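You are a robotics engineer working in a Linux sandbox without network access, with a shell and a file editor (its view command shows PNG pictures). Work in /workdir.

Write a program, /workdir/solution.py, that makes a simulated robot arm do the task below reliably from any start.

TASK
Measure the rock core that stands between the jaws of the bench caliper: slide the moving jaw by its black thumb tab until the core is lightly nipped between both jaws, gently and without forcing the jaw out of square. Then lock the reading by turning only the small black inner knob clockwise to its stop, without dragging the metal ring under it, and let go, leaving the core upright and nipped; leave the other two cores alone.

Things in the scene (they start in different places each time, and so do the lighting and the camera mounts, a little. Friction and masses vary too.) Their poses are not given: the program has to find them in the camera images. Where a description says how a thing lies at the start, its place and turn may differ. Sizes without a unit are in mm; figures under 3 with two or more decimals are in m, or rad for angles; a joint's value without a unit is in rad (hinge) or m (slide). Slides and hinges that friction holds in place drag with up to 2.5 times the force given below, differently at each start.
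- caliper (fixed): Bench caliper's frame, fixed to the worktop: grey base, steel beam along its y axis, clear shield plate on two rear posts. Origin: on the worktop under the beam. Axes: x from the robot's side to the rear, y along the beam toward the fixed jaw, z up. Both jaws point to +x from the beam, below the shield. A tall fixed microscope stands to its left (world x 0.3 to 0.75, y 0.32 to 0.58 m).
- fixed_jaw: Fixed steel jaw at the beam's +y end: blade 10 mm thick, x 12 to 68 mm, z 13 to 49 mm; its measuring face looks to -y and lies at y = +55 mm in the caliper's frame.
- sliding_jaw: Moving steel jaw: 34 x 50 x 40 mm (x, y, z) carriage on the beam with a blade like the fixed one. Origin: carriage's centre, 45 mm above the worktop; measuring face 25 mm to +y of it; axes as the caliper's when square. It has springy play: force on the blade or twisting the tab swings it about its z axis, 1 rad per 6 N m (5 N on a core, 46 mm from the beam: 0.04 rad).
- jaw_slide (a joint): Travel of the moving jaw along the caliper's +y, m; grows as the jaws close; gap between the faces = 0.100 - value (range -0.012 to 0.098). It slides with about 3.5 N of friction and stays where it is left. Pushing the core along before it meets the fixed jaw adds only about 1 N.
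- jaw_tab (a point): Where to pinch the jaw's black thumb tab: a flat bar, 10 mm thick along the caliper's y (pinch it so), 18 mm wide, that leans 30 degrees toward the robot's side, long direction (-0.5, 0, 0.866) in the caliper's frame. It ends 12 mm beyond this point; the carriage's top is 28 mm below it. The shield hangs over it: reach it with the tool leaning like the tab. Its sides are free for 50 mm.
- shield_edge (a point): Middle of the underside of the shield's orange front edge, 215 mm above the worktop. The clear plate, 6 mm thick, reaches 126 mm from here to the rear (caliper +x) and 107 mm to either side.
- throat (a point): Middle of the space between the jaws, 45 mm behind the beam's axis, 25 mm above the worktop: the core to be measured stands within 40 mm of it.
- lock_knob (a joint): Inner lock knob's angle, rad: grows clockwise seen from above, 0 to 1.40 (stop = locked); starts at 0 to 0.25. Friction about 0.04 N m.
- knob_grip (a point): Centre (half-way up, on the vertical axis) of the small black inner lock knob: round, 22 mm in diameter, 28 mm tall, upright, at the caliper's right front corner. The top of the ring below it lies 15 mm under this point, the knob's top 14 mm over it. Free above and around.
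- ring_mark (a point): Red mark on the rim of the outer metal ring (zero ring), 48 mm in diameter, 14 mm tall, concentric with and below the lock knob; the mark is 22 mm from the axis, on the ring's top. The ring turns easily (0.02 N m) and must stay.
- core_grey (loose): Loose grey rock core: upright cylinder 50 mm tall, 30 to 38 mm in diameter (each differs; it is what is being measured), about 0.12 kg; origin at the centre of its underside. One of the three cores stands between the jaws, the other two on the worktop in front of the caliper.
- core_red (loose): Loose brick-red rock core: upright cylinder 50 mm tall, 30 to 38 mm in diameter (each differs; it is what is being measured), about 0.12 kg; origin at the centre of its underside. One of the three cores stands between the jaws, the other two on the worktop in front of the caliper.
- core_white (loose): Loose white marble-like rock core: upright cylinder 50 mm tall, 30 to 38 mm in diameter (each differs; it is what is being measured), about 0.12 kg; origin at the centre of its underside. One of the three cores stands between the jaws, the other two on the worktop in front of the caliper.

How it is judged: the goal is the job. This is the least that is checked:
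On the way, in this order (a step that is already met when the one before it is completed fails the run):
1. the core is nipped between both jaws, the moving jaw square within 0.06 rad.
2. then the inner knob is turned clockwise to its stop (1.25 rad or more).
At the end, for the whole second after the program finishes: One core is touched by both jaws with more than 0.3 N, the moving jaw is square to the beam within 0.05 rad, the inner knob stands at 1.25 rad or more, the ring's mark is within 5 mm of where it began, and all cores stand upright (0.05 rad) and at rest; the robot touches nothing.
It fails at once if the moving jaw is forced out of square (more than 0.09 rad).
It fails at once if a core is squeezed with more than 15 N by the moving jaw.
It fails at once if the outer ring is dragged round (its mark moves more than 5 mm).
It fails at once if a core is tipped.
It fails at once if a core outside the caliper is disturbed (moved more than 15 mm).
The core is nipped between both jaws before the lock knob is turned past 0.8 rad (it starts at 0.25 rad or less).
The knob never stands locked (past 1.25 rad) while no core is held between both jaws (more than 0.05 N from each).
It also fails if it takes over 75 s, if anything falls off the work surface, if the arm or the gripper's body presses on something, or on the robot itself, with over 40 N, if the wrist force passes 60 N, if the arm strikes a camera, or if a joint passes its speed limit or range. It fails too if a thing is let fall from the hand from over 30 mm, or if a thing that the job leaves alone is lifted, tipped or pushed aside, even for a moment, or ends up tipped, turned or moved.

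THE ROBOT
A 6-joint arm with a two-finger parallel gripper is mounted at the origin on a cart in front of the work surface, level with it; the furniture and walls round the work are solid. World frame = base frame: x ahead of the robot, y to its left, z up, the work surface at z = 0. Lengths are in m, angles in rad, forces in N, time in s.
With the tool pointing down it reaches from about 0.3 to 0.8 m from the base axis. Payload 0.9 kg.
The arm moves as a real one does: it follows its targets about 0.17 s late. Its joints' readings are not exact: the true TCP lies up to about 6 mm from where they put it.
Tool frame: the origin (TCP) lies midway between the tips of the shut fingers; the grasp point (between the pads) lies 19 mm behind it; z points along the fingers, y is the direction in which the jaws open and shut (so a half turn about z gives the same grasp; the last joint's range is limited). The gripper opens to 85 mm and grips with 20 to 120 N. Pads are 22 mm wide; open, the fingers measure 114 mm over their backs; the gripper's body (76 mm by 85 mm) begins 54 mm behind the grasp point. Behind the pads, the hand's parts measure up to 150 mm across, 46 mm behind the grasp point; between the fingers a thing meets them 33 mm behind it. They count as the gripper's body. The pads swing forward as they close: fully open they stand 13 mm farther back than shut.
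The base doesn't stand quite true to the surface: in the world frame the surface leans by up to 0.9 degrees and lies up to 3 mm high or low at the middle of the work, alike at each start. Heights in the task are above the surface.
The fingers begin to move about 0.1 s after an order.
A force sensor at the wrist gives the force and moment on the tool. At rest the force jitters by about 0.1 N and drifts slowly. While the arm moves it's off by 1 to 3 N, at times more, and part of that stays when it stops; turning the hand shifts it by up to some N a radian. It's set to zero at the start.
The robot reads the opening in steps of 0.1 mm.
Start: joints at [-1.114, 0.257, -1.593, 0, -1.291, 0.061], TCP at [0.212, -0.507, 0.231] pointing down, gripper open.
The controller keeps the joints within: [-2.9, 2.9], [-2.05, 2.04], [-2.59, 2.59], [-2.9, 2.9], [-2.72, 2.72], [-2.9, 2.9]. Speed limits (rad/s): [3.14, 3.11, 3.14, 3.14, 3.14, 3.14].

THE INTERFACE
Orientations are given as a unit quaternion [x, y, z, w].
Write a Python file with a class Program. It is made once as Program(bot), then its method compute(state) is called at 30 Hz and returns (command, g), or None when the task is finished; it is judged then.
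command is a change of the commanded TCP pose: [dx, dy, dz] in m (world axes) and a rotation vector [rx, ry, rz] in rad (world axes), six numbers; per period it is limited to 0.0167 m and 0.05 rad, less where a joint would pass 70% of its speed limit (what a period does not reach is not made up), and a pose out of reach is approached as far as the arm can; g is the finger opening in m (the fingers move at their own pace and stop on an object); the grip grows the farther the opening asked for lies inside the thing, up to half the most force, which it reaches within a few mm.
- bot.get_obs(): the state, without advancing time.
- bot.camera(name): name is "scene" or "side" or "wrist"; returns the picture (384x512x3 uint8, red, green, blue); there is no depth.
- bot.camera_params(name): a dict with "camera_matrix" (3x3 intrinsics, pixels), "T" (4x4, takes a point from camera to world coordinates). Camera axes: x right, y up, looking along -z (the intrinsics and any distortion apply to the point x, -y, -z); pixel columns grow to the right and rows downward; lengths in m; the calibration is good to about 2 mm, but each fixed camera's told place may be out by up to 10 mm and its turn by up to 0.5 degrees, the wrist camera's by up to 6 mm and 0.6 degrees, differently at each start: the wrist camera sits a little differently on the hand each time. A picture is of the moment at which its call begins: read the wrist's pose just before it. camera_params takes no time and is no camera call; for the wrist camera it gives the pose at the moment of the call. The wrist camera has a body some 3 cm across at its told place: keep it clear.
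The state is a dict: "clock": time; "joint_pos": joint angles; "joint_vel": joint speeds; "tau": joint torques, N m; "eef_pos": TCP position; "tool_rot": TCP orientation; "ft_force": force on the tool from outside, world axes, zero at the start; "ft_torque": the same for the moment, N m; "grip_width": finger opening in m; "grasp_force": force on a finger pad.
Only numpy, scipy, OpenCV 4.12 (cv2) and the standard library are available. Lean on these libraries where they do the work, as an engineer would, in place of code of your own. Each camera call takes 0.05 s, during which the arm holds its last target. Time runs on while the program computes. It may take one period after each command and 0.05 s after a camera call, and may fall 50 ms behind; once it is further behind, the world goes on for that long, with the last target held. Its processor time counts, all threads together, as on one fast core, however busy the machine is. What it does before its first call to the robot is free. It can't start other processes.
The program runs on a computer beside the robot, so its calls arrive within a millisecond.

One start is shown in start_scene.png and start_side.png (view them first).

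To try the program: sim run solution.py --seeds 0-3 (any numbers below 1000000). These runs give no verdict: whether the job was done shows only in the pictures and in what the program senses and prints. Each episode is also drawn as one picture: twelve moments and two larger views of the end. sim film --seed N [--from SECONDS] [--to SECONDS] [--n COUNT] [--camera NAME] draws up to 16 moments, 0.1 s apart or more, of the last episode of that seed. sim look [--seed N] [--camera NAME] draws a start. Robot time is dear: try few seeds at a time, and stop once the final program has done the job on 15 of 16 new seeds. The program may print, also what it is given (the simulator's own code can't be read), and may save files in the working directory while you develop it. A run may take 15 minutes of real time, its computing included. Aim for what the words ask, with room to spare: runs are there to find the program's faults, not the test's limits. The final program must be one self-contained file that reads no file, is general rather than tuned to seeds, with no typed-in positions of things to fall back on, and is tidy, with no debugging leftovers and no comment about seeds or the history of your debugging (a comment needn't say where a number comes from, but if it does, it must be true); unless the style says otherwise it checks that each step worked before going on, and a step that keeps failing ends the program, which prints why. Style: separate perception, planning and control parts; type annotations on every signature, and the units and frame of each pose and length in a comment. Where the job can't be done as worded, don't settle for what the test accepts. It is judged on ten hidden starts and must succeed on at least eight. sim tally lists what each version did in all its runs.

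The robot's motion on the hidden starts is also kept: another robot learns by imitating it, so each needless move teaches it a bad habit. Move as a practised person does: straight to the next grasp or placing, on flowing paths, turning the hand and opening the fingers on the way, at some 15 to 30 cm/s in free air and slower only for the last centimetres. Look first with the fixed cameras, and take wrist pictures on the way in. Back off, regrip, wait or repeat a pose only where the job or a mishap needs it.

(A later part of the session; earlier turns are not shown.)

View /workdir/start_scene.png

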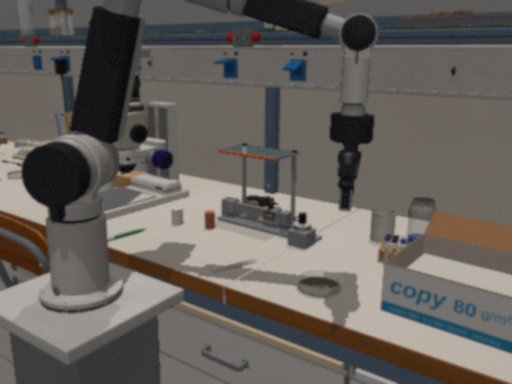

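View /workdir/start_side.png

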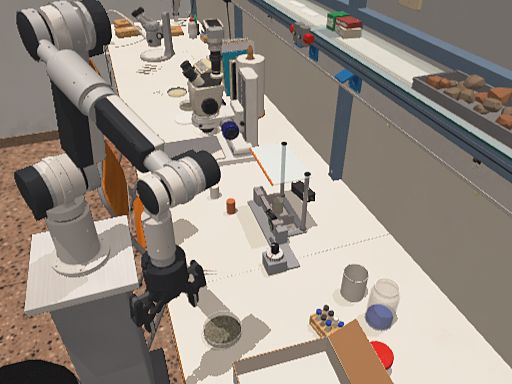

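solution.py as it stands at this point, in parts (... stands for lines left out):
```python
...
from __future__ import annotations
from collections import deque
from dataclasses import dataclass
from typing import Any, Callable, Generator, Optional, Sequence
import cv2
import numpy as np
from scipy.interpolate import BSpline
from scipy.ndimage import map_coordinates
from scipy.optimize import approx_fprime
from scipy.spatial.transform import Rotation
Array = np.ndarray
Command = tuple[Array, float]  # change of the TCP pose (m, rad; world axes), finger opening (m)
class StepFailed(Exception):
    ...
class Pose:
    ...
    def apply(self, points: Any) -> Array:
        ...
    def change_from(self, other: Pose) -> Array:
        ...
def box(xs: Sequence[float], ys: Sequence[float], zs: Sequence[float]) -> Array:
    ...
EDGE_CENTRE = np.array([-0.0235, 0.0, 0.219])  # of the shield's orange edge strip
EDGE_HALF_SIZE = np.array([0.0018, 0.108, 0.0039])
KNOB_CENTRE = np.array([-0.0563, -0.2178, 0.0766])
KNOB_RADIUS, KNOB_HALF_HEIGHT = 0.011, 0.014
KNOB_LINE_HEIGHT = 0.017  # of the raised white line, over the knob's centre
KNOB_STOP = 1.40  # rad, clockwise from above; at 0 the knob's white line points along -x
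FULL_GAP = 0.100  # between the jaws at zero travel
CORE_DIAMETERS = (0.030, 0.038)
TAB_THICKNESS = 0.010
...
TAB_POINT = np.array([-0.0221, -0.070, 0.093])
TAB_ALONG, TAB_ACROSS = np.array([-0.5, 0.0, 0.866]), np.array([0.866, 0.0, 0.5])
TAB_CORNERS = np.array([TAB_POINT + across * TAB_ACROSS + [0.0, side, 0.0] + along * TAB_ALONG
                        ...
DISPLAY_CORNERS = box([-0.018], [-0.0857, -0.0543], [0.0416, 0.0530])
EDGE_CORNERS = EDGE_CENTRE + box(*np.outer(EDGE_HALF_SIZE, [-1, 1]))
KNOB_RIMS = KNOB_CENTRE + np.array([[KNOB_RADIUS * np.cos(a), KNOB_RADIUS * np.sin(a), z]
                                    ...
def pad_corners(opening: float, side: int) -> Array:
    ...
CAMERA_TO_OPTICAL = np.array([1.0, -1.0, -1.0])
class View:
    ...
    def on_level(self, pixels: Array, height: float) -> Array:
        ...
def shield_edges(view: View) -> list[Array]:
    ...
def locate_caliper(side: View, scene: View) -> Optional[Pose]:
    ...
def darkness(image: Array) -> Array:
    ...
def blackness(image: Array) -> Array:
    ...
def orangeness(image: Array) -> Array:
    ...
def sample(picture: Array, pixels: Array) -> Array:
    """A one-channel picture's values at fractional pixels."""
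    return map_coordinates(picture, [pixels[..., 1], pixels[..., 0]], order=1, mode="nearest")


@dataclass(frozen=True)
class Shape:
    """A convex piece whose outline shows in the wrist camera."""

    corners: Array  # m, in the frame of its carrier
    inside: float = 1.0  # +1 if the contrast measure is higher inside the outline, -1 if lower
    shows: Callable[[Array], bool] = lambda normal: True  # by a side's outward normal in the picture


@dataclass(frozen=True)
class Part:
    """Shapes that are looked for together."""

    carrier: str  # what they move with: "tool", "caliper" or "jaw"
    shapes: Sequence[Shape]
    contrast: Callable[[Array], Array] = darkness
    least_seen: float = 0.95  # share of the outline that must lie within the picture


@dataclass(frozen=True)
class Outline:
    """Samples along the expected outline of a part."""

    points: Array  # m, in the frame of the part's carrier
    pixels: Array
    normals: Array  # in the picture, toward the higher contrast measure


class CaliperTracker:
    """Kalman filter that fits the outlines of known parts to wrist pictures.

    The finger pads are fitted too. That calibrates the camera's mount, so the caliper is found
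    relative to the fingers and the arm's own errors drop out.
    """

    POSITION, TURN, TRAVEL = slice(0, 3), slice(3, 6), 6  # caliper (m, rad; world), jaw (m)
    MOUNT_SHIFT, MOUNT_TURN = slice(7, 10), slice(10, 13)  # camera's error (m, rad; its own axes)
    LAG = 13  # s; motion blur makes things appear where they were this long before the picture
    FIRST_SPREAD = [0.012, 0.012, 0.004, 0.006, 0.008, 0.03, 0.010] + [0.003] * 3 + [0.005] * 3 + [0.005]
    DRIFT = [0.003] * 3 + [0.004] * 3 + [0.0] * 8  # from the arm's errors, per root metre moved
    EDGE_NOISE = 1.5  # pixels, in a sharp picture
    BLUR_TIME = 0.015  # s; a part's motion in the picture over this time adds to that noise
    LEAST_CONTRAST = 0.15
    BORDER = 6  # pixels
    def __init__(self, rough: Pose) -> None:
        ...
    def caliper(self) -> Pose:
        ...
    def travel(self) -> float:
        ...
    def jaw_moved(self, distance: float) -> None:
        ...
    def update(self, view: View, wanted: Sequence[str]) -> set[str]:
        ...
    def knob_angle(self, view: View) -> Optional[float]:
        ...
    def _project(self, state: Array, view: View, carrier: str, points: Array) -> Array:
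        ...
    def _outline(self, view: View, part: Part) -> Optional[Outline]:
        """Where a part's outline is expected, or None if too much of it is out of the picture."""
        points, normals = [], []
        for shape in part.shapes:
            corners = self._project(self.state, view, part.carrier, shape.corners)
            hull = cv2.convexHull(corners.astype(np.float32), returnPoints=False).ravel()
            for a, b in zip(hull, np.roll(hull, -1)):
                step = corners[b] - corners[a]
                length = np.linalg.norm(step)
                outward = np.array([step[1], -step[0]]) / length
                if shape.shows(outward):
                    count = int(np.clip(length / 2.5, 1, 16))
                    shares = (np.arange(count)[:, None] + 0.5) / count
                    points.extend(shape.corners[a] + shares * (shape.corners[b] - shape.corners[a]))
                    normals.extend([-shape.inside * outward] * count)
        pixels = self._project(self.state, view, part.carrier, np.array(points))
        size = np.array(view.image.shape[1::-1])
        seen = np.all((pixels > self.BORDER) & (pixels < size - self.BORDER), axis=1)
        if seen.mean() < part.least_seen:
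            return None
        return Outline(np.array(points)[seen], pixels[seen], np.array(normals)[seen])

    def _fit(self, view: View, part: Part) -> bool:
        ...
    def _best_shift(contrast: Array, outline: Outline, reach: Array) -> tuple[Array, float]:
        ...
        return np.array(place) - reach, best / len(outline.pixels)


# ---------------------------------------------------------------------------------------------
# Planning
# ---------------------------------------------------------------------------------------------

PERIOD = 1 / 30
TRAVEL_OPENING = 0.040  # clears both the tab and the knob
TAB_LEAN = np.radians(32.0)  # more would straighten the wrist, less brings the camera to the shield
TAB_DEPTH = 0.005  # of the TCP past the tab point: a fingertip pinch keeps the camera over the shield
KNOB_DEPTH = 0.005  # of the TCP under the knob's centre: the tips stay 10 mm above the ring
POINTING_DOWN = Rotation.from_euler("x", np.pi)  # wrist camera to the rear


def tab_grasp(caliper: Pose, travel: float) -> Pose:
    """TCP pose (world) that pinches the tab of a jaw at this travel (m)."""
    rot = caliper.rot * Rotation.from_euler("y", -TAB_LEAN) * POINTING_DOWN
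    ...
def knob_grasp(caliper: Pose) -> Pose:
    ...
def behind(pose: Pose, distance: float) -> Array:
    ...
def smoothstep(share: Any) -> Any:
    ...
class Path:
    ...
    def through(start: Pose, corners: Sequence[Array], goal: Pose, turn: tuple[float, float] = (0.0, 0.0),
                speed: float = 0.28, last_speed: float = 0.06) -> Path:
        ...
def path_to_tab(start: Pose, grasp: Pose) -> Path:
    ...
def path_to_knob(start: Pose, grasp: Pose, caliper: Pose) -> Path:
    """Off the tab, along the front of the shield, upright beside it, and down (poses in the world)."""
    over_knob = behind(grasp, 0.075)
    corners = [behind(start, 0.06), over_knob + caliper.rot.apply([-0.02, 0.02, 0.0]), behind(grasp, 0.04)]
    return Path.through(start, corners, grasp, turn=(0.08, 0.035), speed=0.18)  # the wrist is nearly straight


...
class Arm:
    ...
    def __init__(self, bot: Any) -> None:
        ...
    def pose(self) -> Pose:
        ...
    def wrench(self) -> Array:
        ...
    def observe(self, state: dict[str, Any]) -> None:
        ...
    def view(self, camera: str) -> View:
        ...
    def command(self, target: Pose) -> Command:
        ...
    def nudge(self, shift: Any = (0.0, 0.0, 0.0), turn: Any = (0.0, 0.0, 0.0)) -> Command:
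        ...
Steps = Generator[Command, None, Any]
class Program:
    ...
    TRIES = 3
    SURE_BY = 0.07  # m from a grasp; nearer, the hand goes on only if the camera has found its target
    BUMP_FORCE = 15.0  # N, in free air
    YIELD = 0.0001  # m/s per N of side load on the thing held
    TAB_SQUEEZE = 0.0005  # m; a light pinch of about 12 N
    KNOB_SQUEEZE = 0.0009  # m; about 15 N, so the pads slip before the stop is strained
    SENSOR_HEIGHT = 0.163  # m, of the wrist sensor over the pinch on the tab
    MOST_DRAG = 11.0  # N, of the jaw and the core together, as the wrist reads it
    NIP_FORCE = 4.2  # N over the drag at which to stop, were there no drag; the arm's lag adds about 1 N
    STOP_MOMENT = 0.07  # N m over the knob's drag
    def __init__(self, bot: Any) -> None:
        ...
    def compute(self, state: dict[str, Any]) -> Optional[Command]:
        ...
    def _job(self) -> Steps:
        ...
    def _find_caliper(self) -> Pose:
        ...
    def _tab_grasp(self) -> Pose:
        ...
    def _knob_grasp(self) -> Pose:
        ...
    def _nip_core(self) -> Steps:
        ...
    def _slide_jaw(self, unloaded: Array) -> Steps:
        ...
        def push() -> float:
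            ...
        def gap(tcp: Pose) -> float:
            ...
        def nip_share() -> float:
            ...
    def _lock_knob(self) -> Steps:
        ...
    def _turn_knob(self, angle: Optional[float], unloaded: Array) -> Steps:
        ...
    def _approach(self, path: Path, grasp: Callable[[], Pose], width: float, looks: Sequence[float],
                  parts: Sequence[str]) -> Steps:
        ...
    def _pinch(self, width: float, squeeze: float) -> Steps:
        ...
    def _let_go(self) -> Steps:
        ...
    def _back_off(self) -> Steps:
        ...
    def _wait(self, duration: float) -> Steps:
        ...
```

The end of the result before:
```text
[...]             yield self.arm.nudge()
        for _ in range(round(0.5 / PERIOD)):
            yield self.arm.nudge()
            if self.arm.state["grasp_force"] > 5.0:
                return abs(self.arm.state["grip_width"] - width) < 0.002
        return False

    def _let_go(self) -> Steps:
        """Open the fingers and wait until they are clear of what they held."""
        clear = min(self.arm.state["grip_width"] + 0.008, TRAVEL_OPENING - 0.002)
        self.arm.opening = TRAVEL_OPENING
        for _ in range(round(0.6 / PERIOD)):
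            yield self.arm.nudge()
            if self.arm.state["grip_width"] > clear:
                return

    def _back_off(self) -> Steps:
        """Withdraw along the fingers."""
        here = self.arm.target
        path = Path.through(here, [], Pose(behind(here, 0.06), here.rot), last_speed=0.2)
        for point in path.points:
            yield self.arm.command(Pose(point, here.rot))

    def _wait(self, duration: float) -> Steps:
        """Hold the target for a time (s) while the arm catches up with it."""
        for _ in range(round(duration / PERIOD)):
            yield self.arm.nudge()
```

```bash
cd /workdir; python3 - <<'E'
s=open('p1.py').read()
s=s.replace("        pixels = self._project(self.state, view, part.carrier, np.array(points))\n","        if not points:\n            return None\n        pixels = self._project(self.state, view, part.carrier, np.array(points))\n")
s=s.replace("    FIRST_SPREAD =","    # Standard deviations, in the order and units of the state.\n    FIRST_SPREAD =")
open('p1.py','w').write(s)
s=open('p2.py').read()
s=s.replace("TRAVEL_OPENING = 0.040  # clears","TRAVEL_OPENING = 0.040  # m; clears").replace("PERIOD = 1 / 30","PERIOD = 1 / 30  # s").replace("TAB_DEPTH = 0.005  # of","TAB_DEPTH = 0.005  # m, of").replace("KNOB_DEPTH = 0.005  # of","KNOB_DEPTH = 0.005  # m, of").replace("# the wrist is nearly straight","# slower: the wrist is nearly straight")
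open('p2.py','w').write(s)
E
cat p1.py p2.py p3.py > solution.py; awk 'length>120{print FNR}' solution.py; sim run solution.py --seeds 100-107
```

```text
seed 100: ran (16.23 s)
  peaks (forces smoothed over 0.04 s; joint_speed as a share of its limit): {'wrist_N': 25.33, 'joint_speed': 0.36}
  printed:
    Core nipped and knob locked at 1.39 rad.
seed 101: ran (15.37 s)
  peaks (forces smoothed over 0.04 s; joint_speed as a share of its limit): {'wrist_N': 27.3, 'joint_speed': 0.36}
  printed:
    Core nipped and knob locked at 1.40 rad.
seed 102: ran (14.8 s)
  peaks (forces smoothed over 0.04 s; joint_speed as a share of its limit): {'wrist_N': 28.91, 'joint_speed': 0.36}
  printed:
    Core nipped and knob locked at 1.42 rad.
seed 103: ran (14.47 s)
  peaks (forces smoothed over 0.04 s; joint_speed as a share of its limit): {'wrist_N': 29.23, 'joint_speed': 0.36}
  printed:
    Core nipped and knob locked at 1.41 rad.
seed 104: ran (16.2 s)
  peaks (forces smoothed over 0.04 s; joint_speed as a share of its limit): {'wrist_N': 13.97, 'joint_speed': 0.41}
  printed:
    Core nipped and knob locked at 1.39 rad.
seed 105: ran (15.87 s)
  peaks (forces smoothed over 0.04 s; joint_speed as a share of its limit): {'wrist_N': 13.13, 'joint_speed': 0.38}
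  printed:
    Core nipped and knob locked at 1.40 rad.
seed 106: ran (15.33 s)
  peaks (forces smoothed over 0.04 s; joint_speed as a share of its limit): {'wrist_N': 28.7, 'joint_speed': 0.36}
  printed:
    Core nipped and knob locked at 1.40 rad.
seed 107: ran (14.33 s)
  peaks (forces smoothed over 0.04 s; joint_speed as a share of its limit): {'wrist_N': 24.84, 'joint_speed': 0.36}
  printed:
    Core nipped and knob locked at 1.40 rad.
seed 100 drawn, picture: /workdir/pics/film_37_100.png
seed 101 drawn, picture: /workdir/pics/film_37_101.png
seed 102 drawn, picture: /workdir/pics/film_37_102.png
seed 103 drawn, picture: /workdir/pics/film_37_103.png
seed 104 drawn, picture: /workdir/pics/film_37_104.png
seed 105 drawn, picture: /workdir/pics/film_37_105.png
seed 106 drawn, picture: /workdir/pics/film_37_106.png
seed 107 drawn, picture: /workdir/pics/film_37_107.png
8 run
```

```bash
cd /workdir; sim run solution.py --seeds 108-115 | grep -v drawn; python3 - <<'E'
import cv2,glob,numpy as np
T=[]
for s in range(100,116):
    im=cv2.imread(glob.glob(f'pics/film_*_{s}.png')[0])[675:,600:]
    h=cv2.cvtColor(im,cv2.COLOR_BGR2HSV);c=im[170:330,240:420];c=cv2.resize((255*(c/255)**.75).astype(np.uint8),None,fx=2.7,fy=2.7,interpolation=cv2.INTER_CUBIC);cv2.putText(c,str(s),(5,25),0,.8,(0,0,255),2);T.append(c)
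cv2.imwrite('a.png',np.vstack([np.hstack(T[i:i+4]) for i in range(0,16,4)]))
E
```

View /workdir/a.png

View /workdir/pics/film_37_103.png

```text
seed 108: ran (14.3 s)
  peaks (forces smoothed over 0.04 s; joint_speed as a share of its limit): {'wrist_N': 29.02, 'joint_speed': 0.36}
  printed:
    Core nipped and knob locked at 1.40 rad.
seed 109: ran (14.6 s)
  peaks (forces smoothed over 0.04 s; joint_speed as a share of its limit): {'wrist_N': 28.98, 'joint_speed': 0.37}
  printed:
    Core nipped and knob locked at 1.40 rad.
seed 110: ran (15.2 s)
  peaks (forces smoothed over 0.04 s; joint_speed as a share of its limit): {'wrist_N': 29.92, 'joint_speed': 0.36}
  printed:
    Core nipped and knob locked at 1.42 rad.
seed 111: ran (15.37 s)
  peaks (forces smoothed over 0.04 s; joint_speed as a share of its limit): {'wrist_N': 26.09, 'joint_speed': 0.36}
  printed:
    Core nipped and knob locked at 1.40 rad.
seed 112: ran (15.87 s)
  peaks (forces smoothed over 0.04 s; joint_speed as a share of its limit): {'wrist_N': 21.18, 'joint_speed': 0.45}
  printed:
    Core nipped and knob locked at 1.40 rad.
seed 113: ran (16.07 s)
  peaks (forces smoothed over 0.04 s; joint_speed as a share of its limit): {'wrist_N': 27.16, 'joint_speed': 0.36}
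  printed:
    Core nipped and knob locked at 1.39 rad.
seed 114: ran (16.0 s)
  peaks (forces smoothed over 0.04 s; joint_speed as a share of its limit): {'wrist_N': 25.86, 'joint_speed': 0.36}
  printed:
    Core nipped and knob locked at 1.41 rad.
seed 115: ran (15.3 s)
  peaks (forces smoothed over 0.04 s; joint_speed as a share of its limit): {'wrist_N': 28.16, 'joint_speed': 0.36}
  printed:
    Core nipped and knob locked at 1.41 rad.
8 run
```

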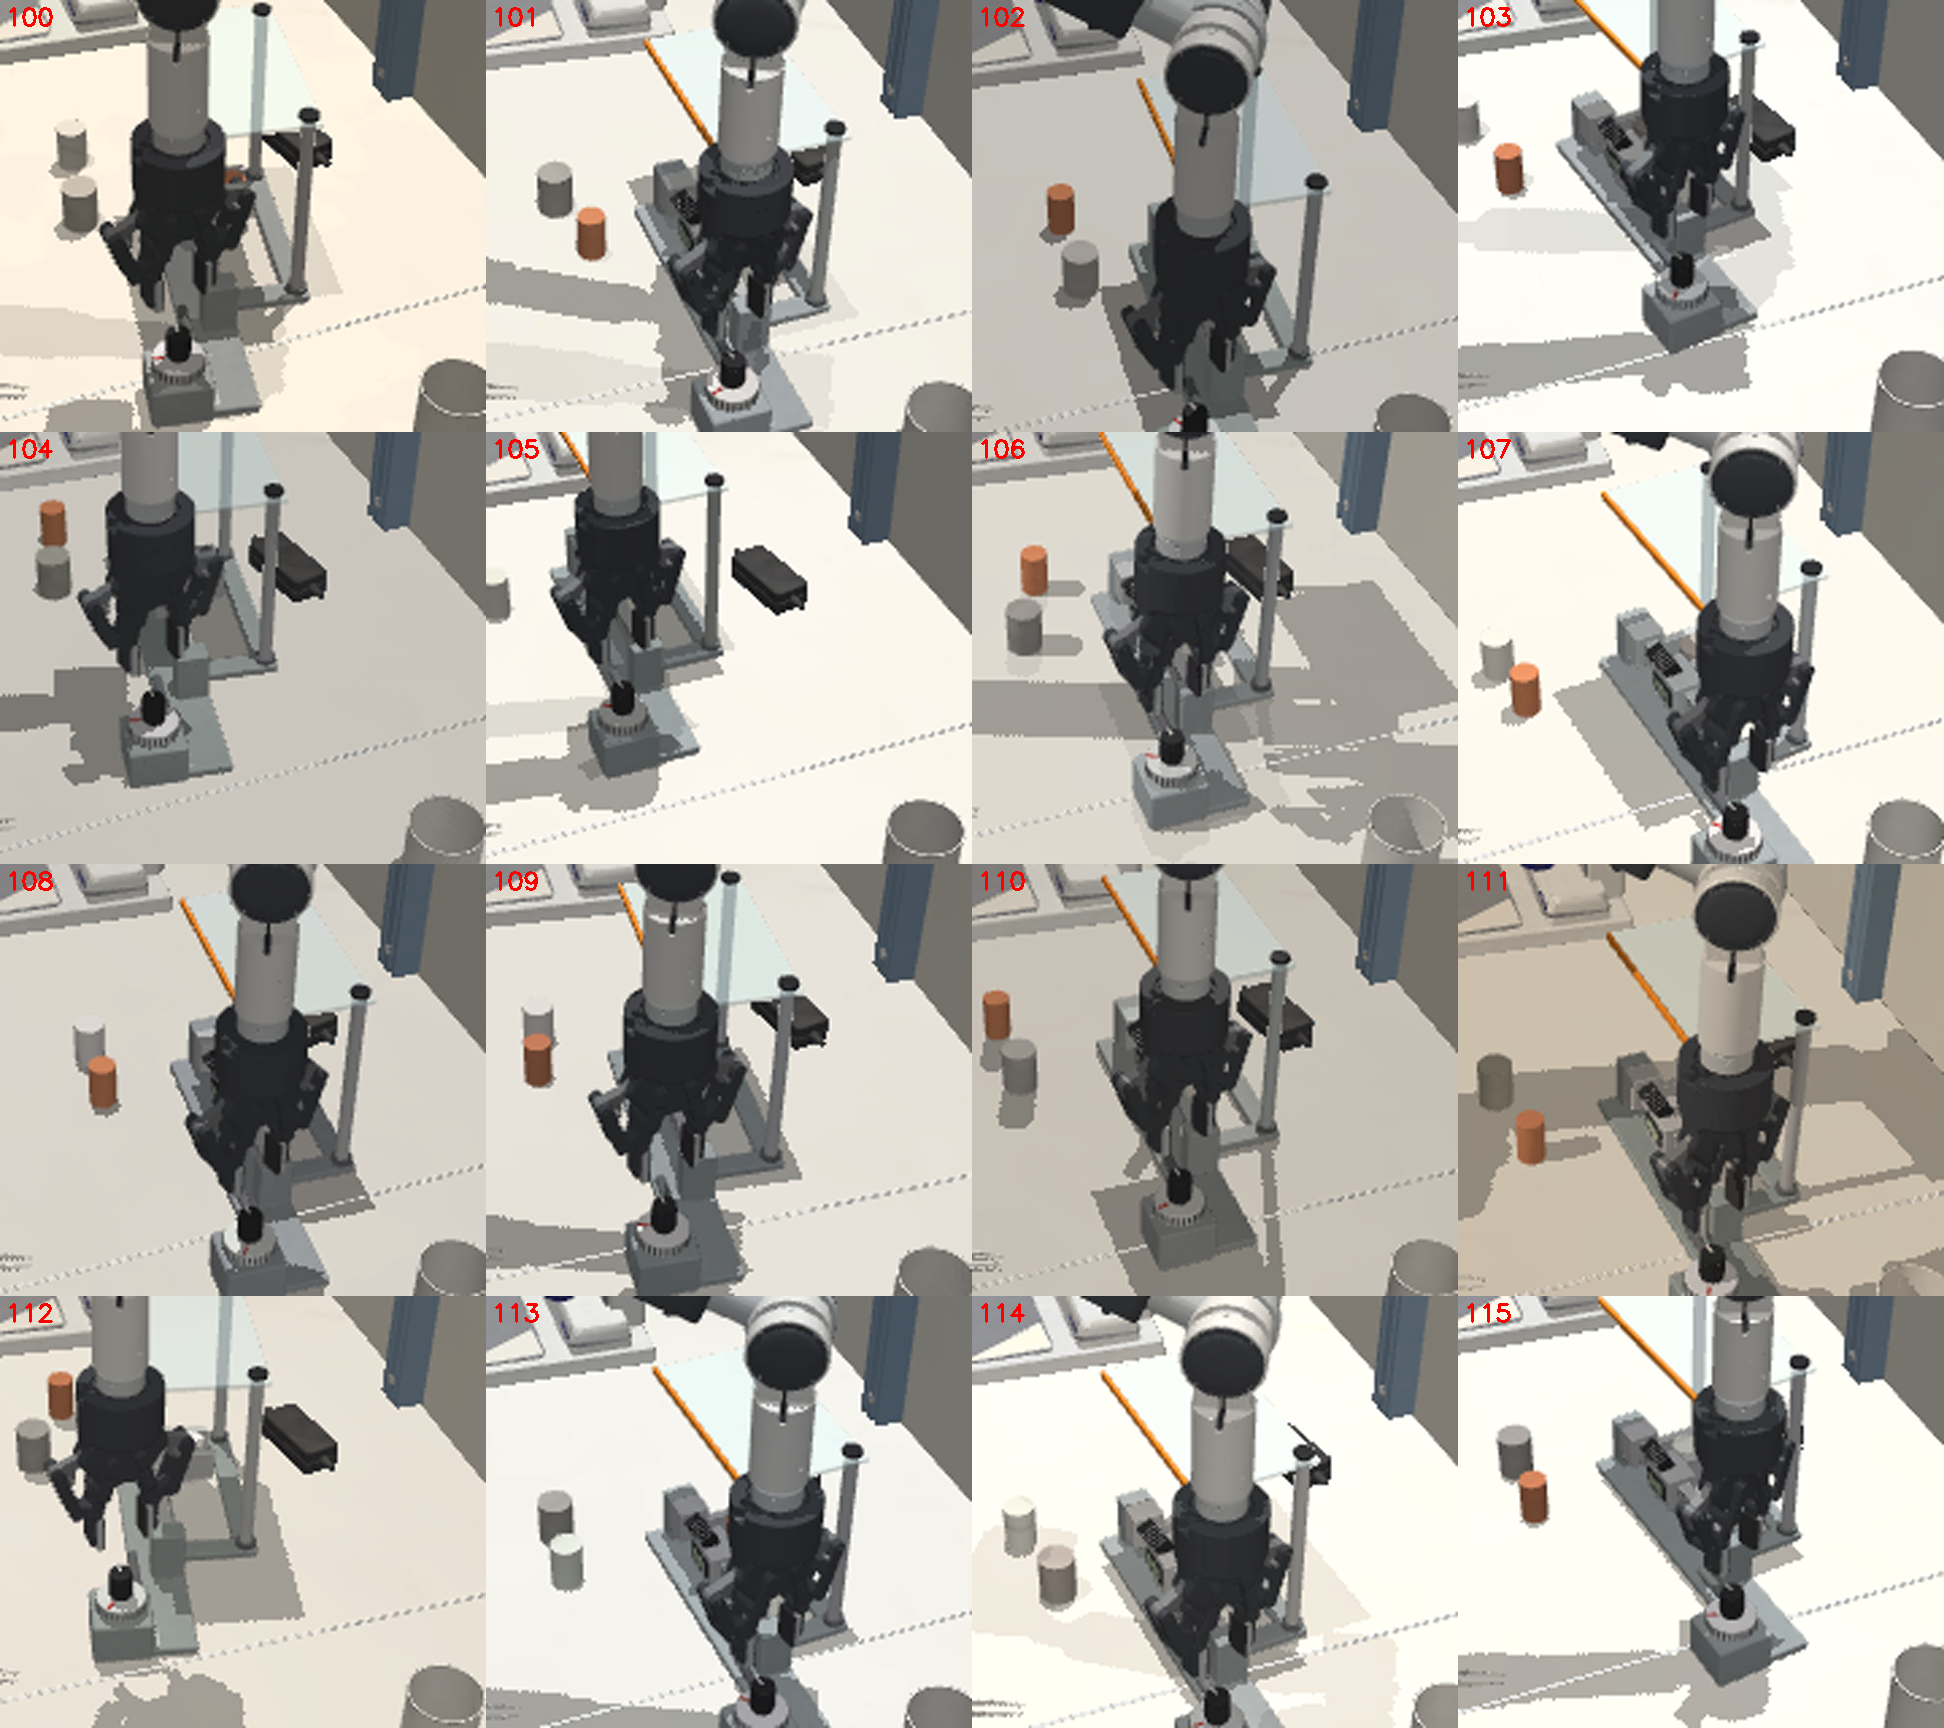

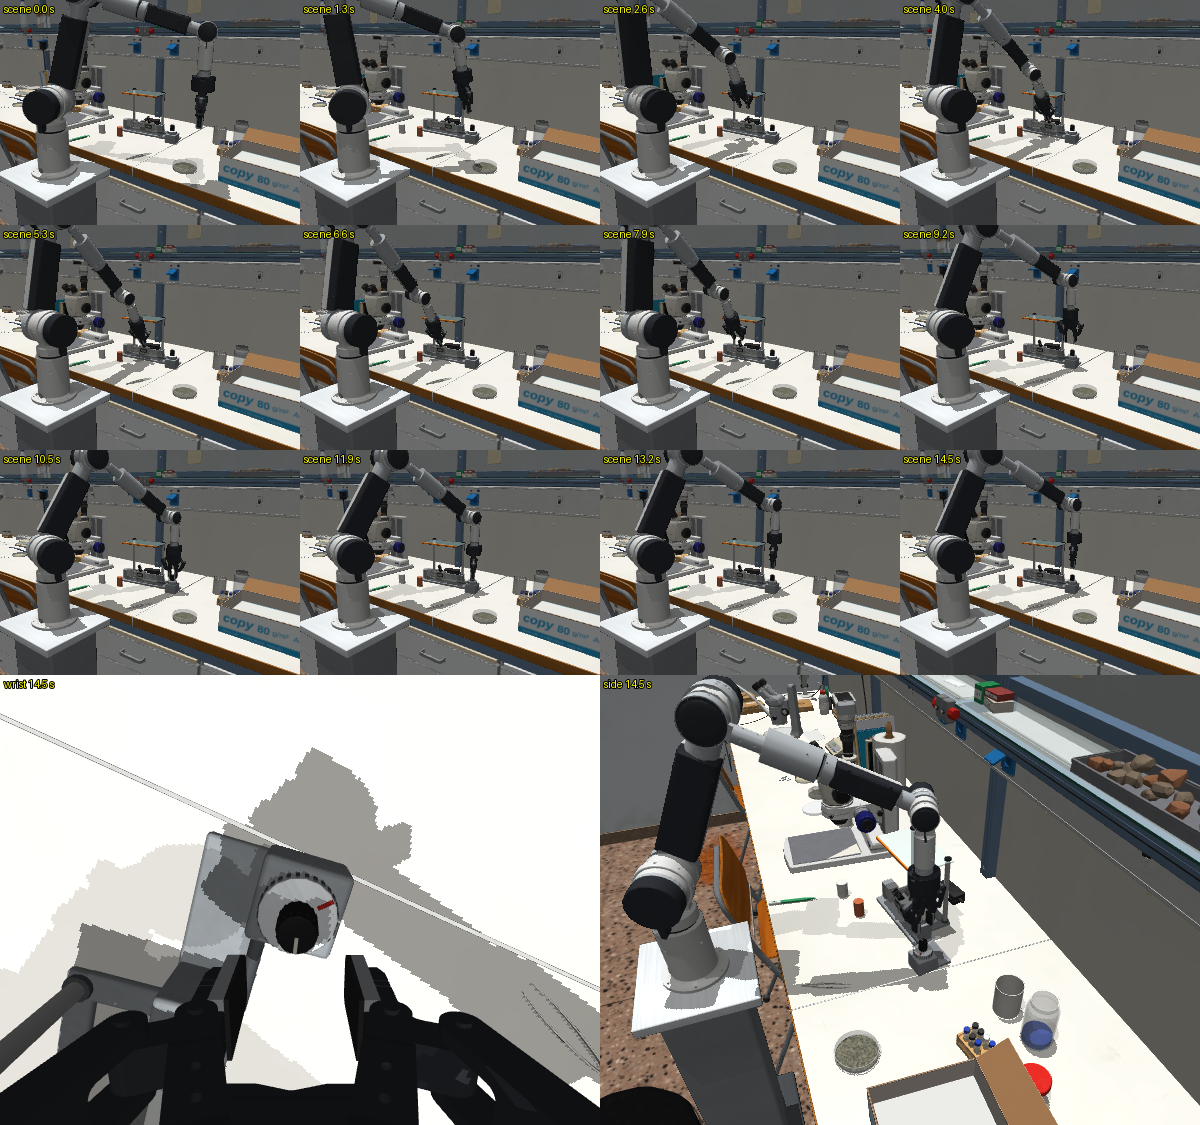

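```bash
cd /workdir; python3 - <<'E'
import subprocess,cv2,re,numpy as np
D=dict(zip(range(100,116),[16.23,15.37,14.8,14.47,16.2,15.87,15.33,14.33,14.3,14.6,15.2,15.37,15.87,16.07,16.0,15.3]));T=[]
for s,t in D.items():
    o=subprocess.run(f'sim film --seed {s} --from {t-6.35:.2f} --to {t-6.3:.2f} --n 1 --camera wrist',shell=True,capture_output=True,text=True).stdout
    im=cv2.imread(re.search(r'/\S+png',o).group(0));
    if s==100: print(o,im.shape)
    h,w=im.shape[:2];c=im[int(h*.05):int(h*.7),:int(w*.65)];c=cv2.resize((255*(c/255)**.7).astype(np.uint8),(480,360),interpolation=cv2.INTER_CUBIC);cv2.putText(c,str(s),(5,25),0,.8,(0,0,255),2);T.append(c)
cv2.imwrite('a.png',np.vstack([np.hstack(T[i:i+4]) for i in range(0,16,4)]))
E
sim tally | tail -4
```

View /workdir/a.png

```text
picture: /workdir/pics/part_0_100.png
 (450, 1200, 3)
version 7, exp.py: 1 runs, on seeds 9; peak wrist force 24 N, highest fall 0 mm
version 8, exp.py: 3 runs, on seeds 11,15-16; peak wrist force 27 N, highest fall 0 mm
version 9, exp.py: 3 runs, on seeds 15,17-18; peak wrist force 29 N, highest fall 0 mm
version 10, solution.py as it stands: 16 runs, on seeds 100-115; peak wrist force 30 N, highest fall 0 mm
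```

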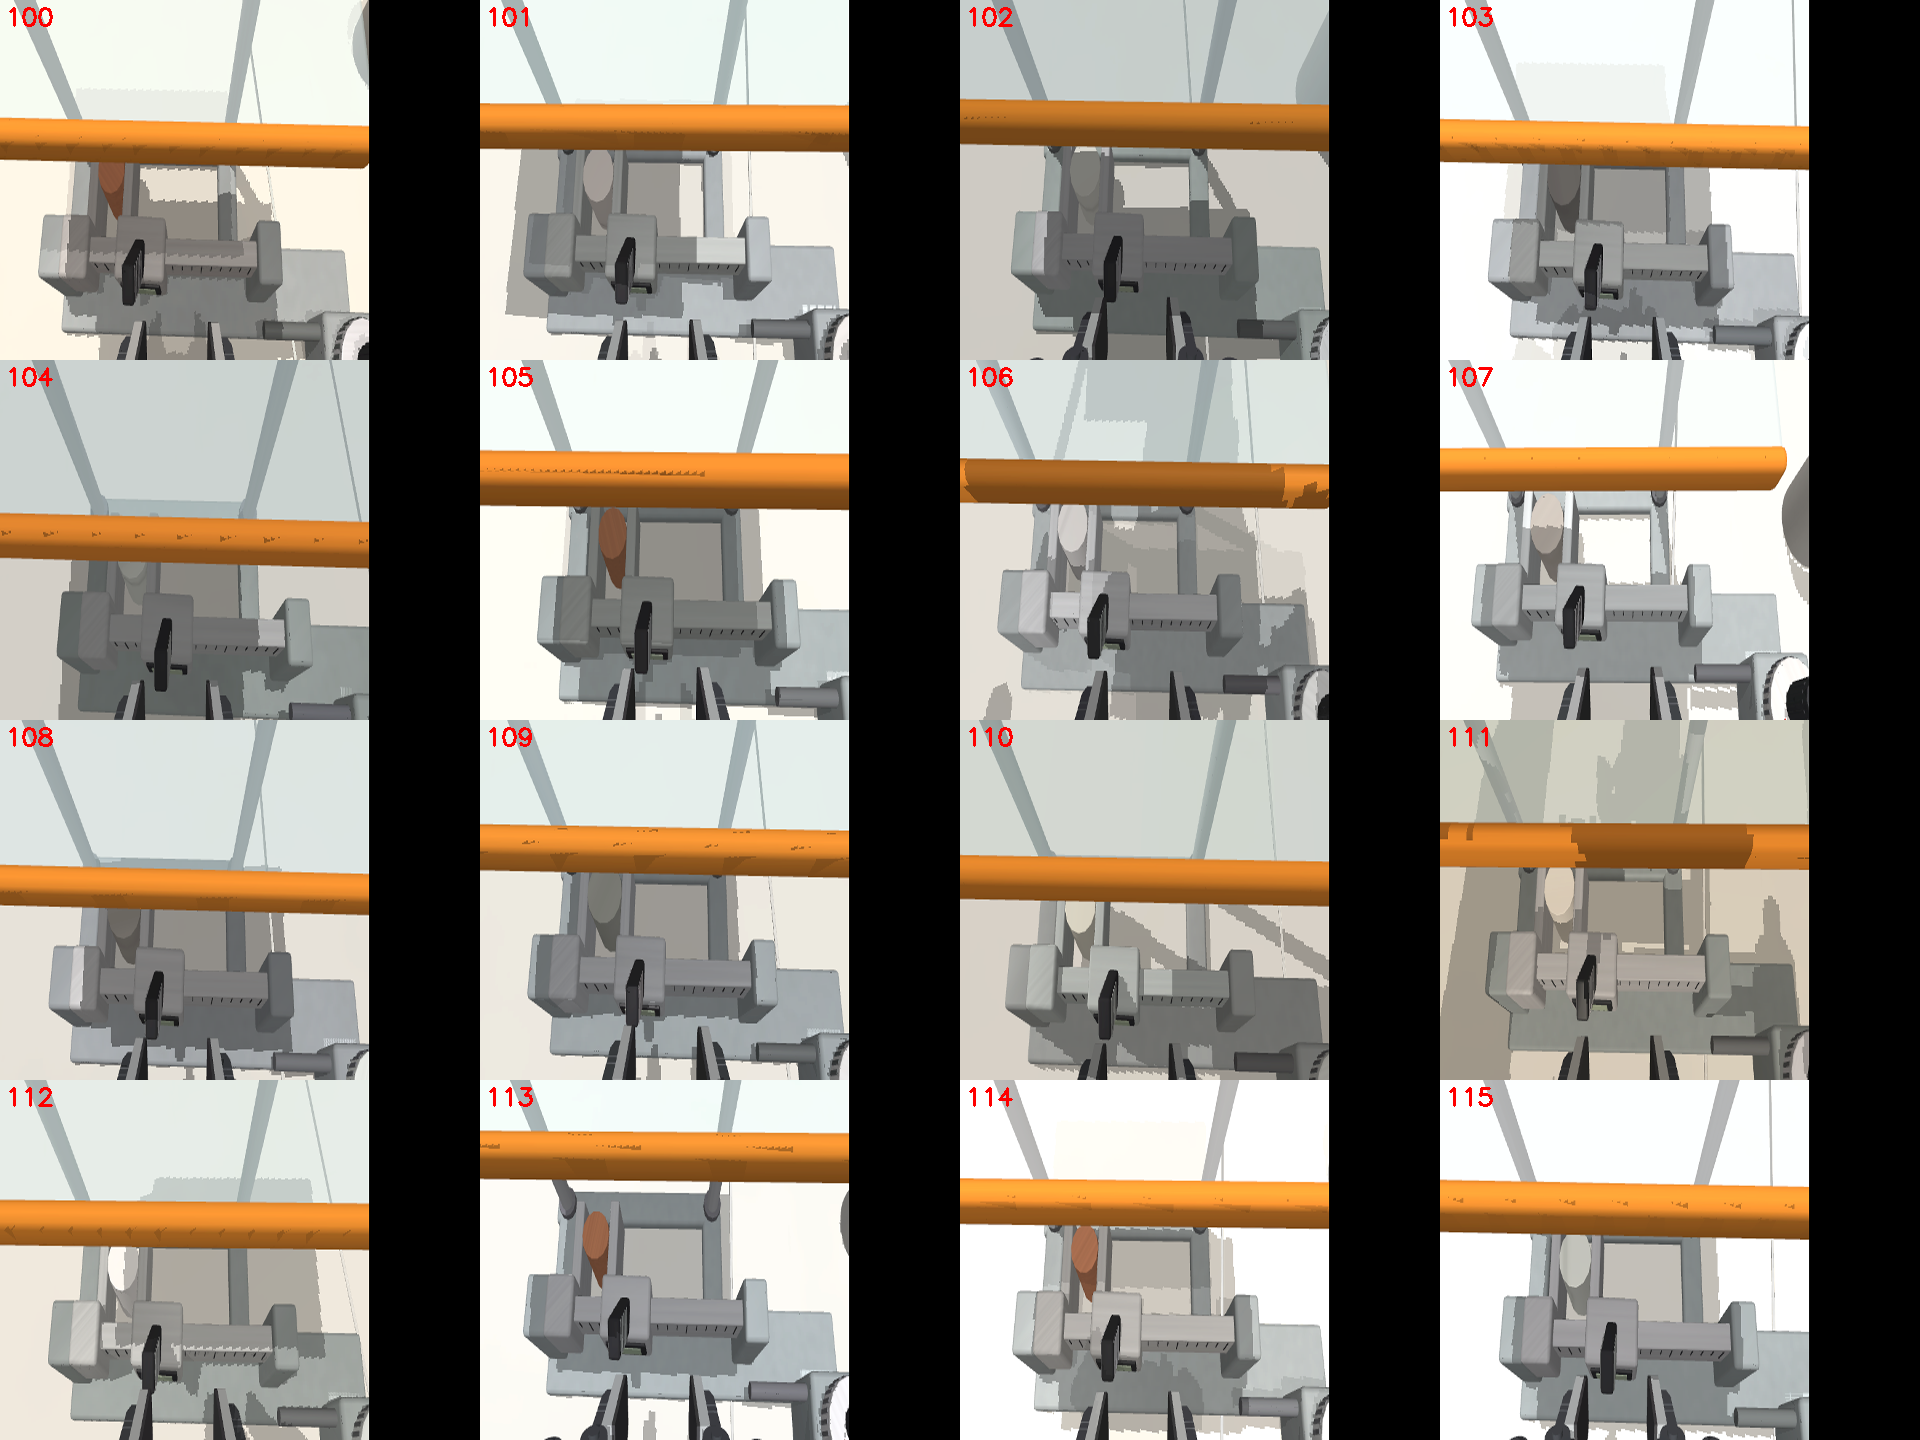

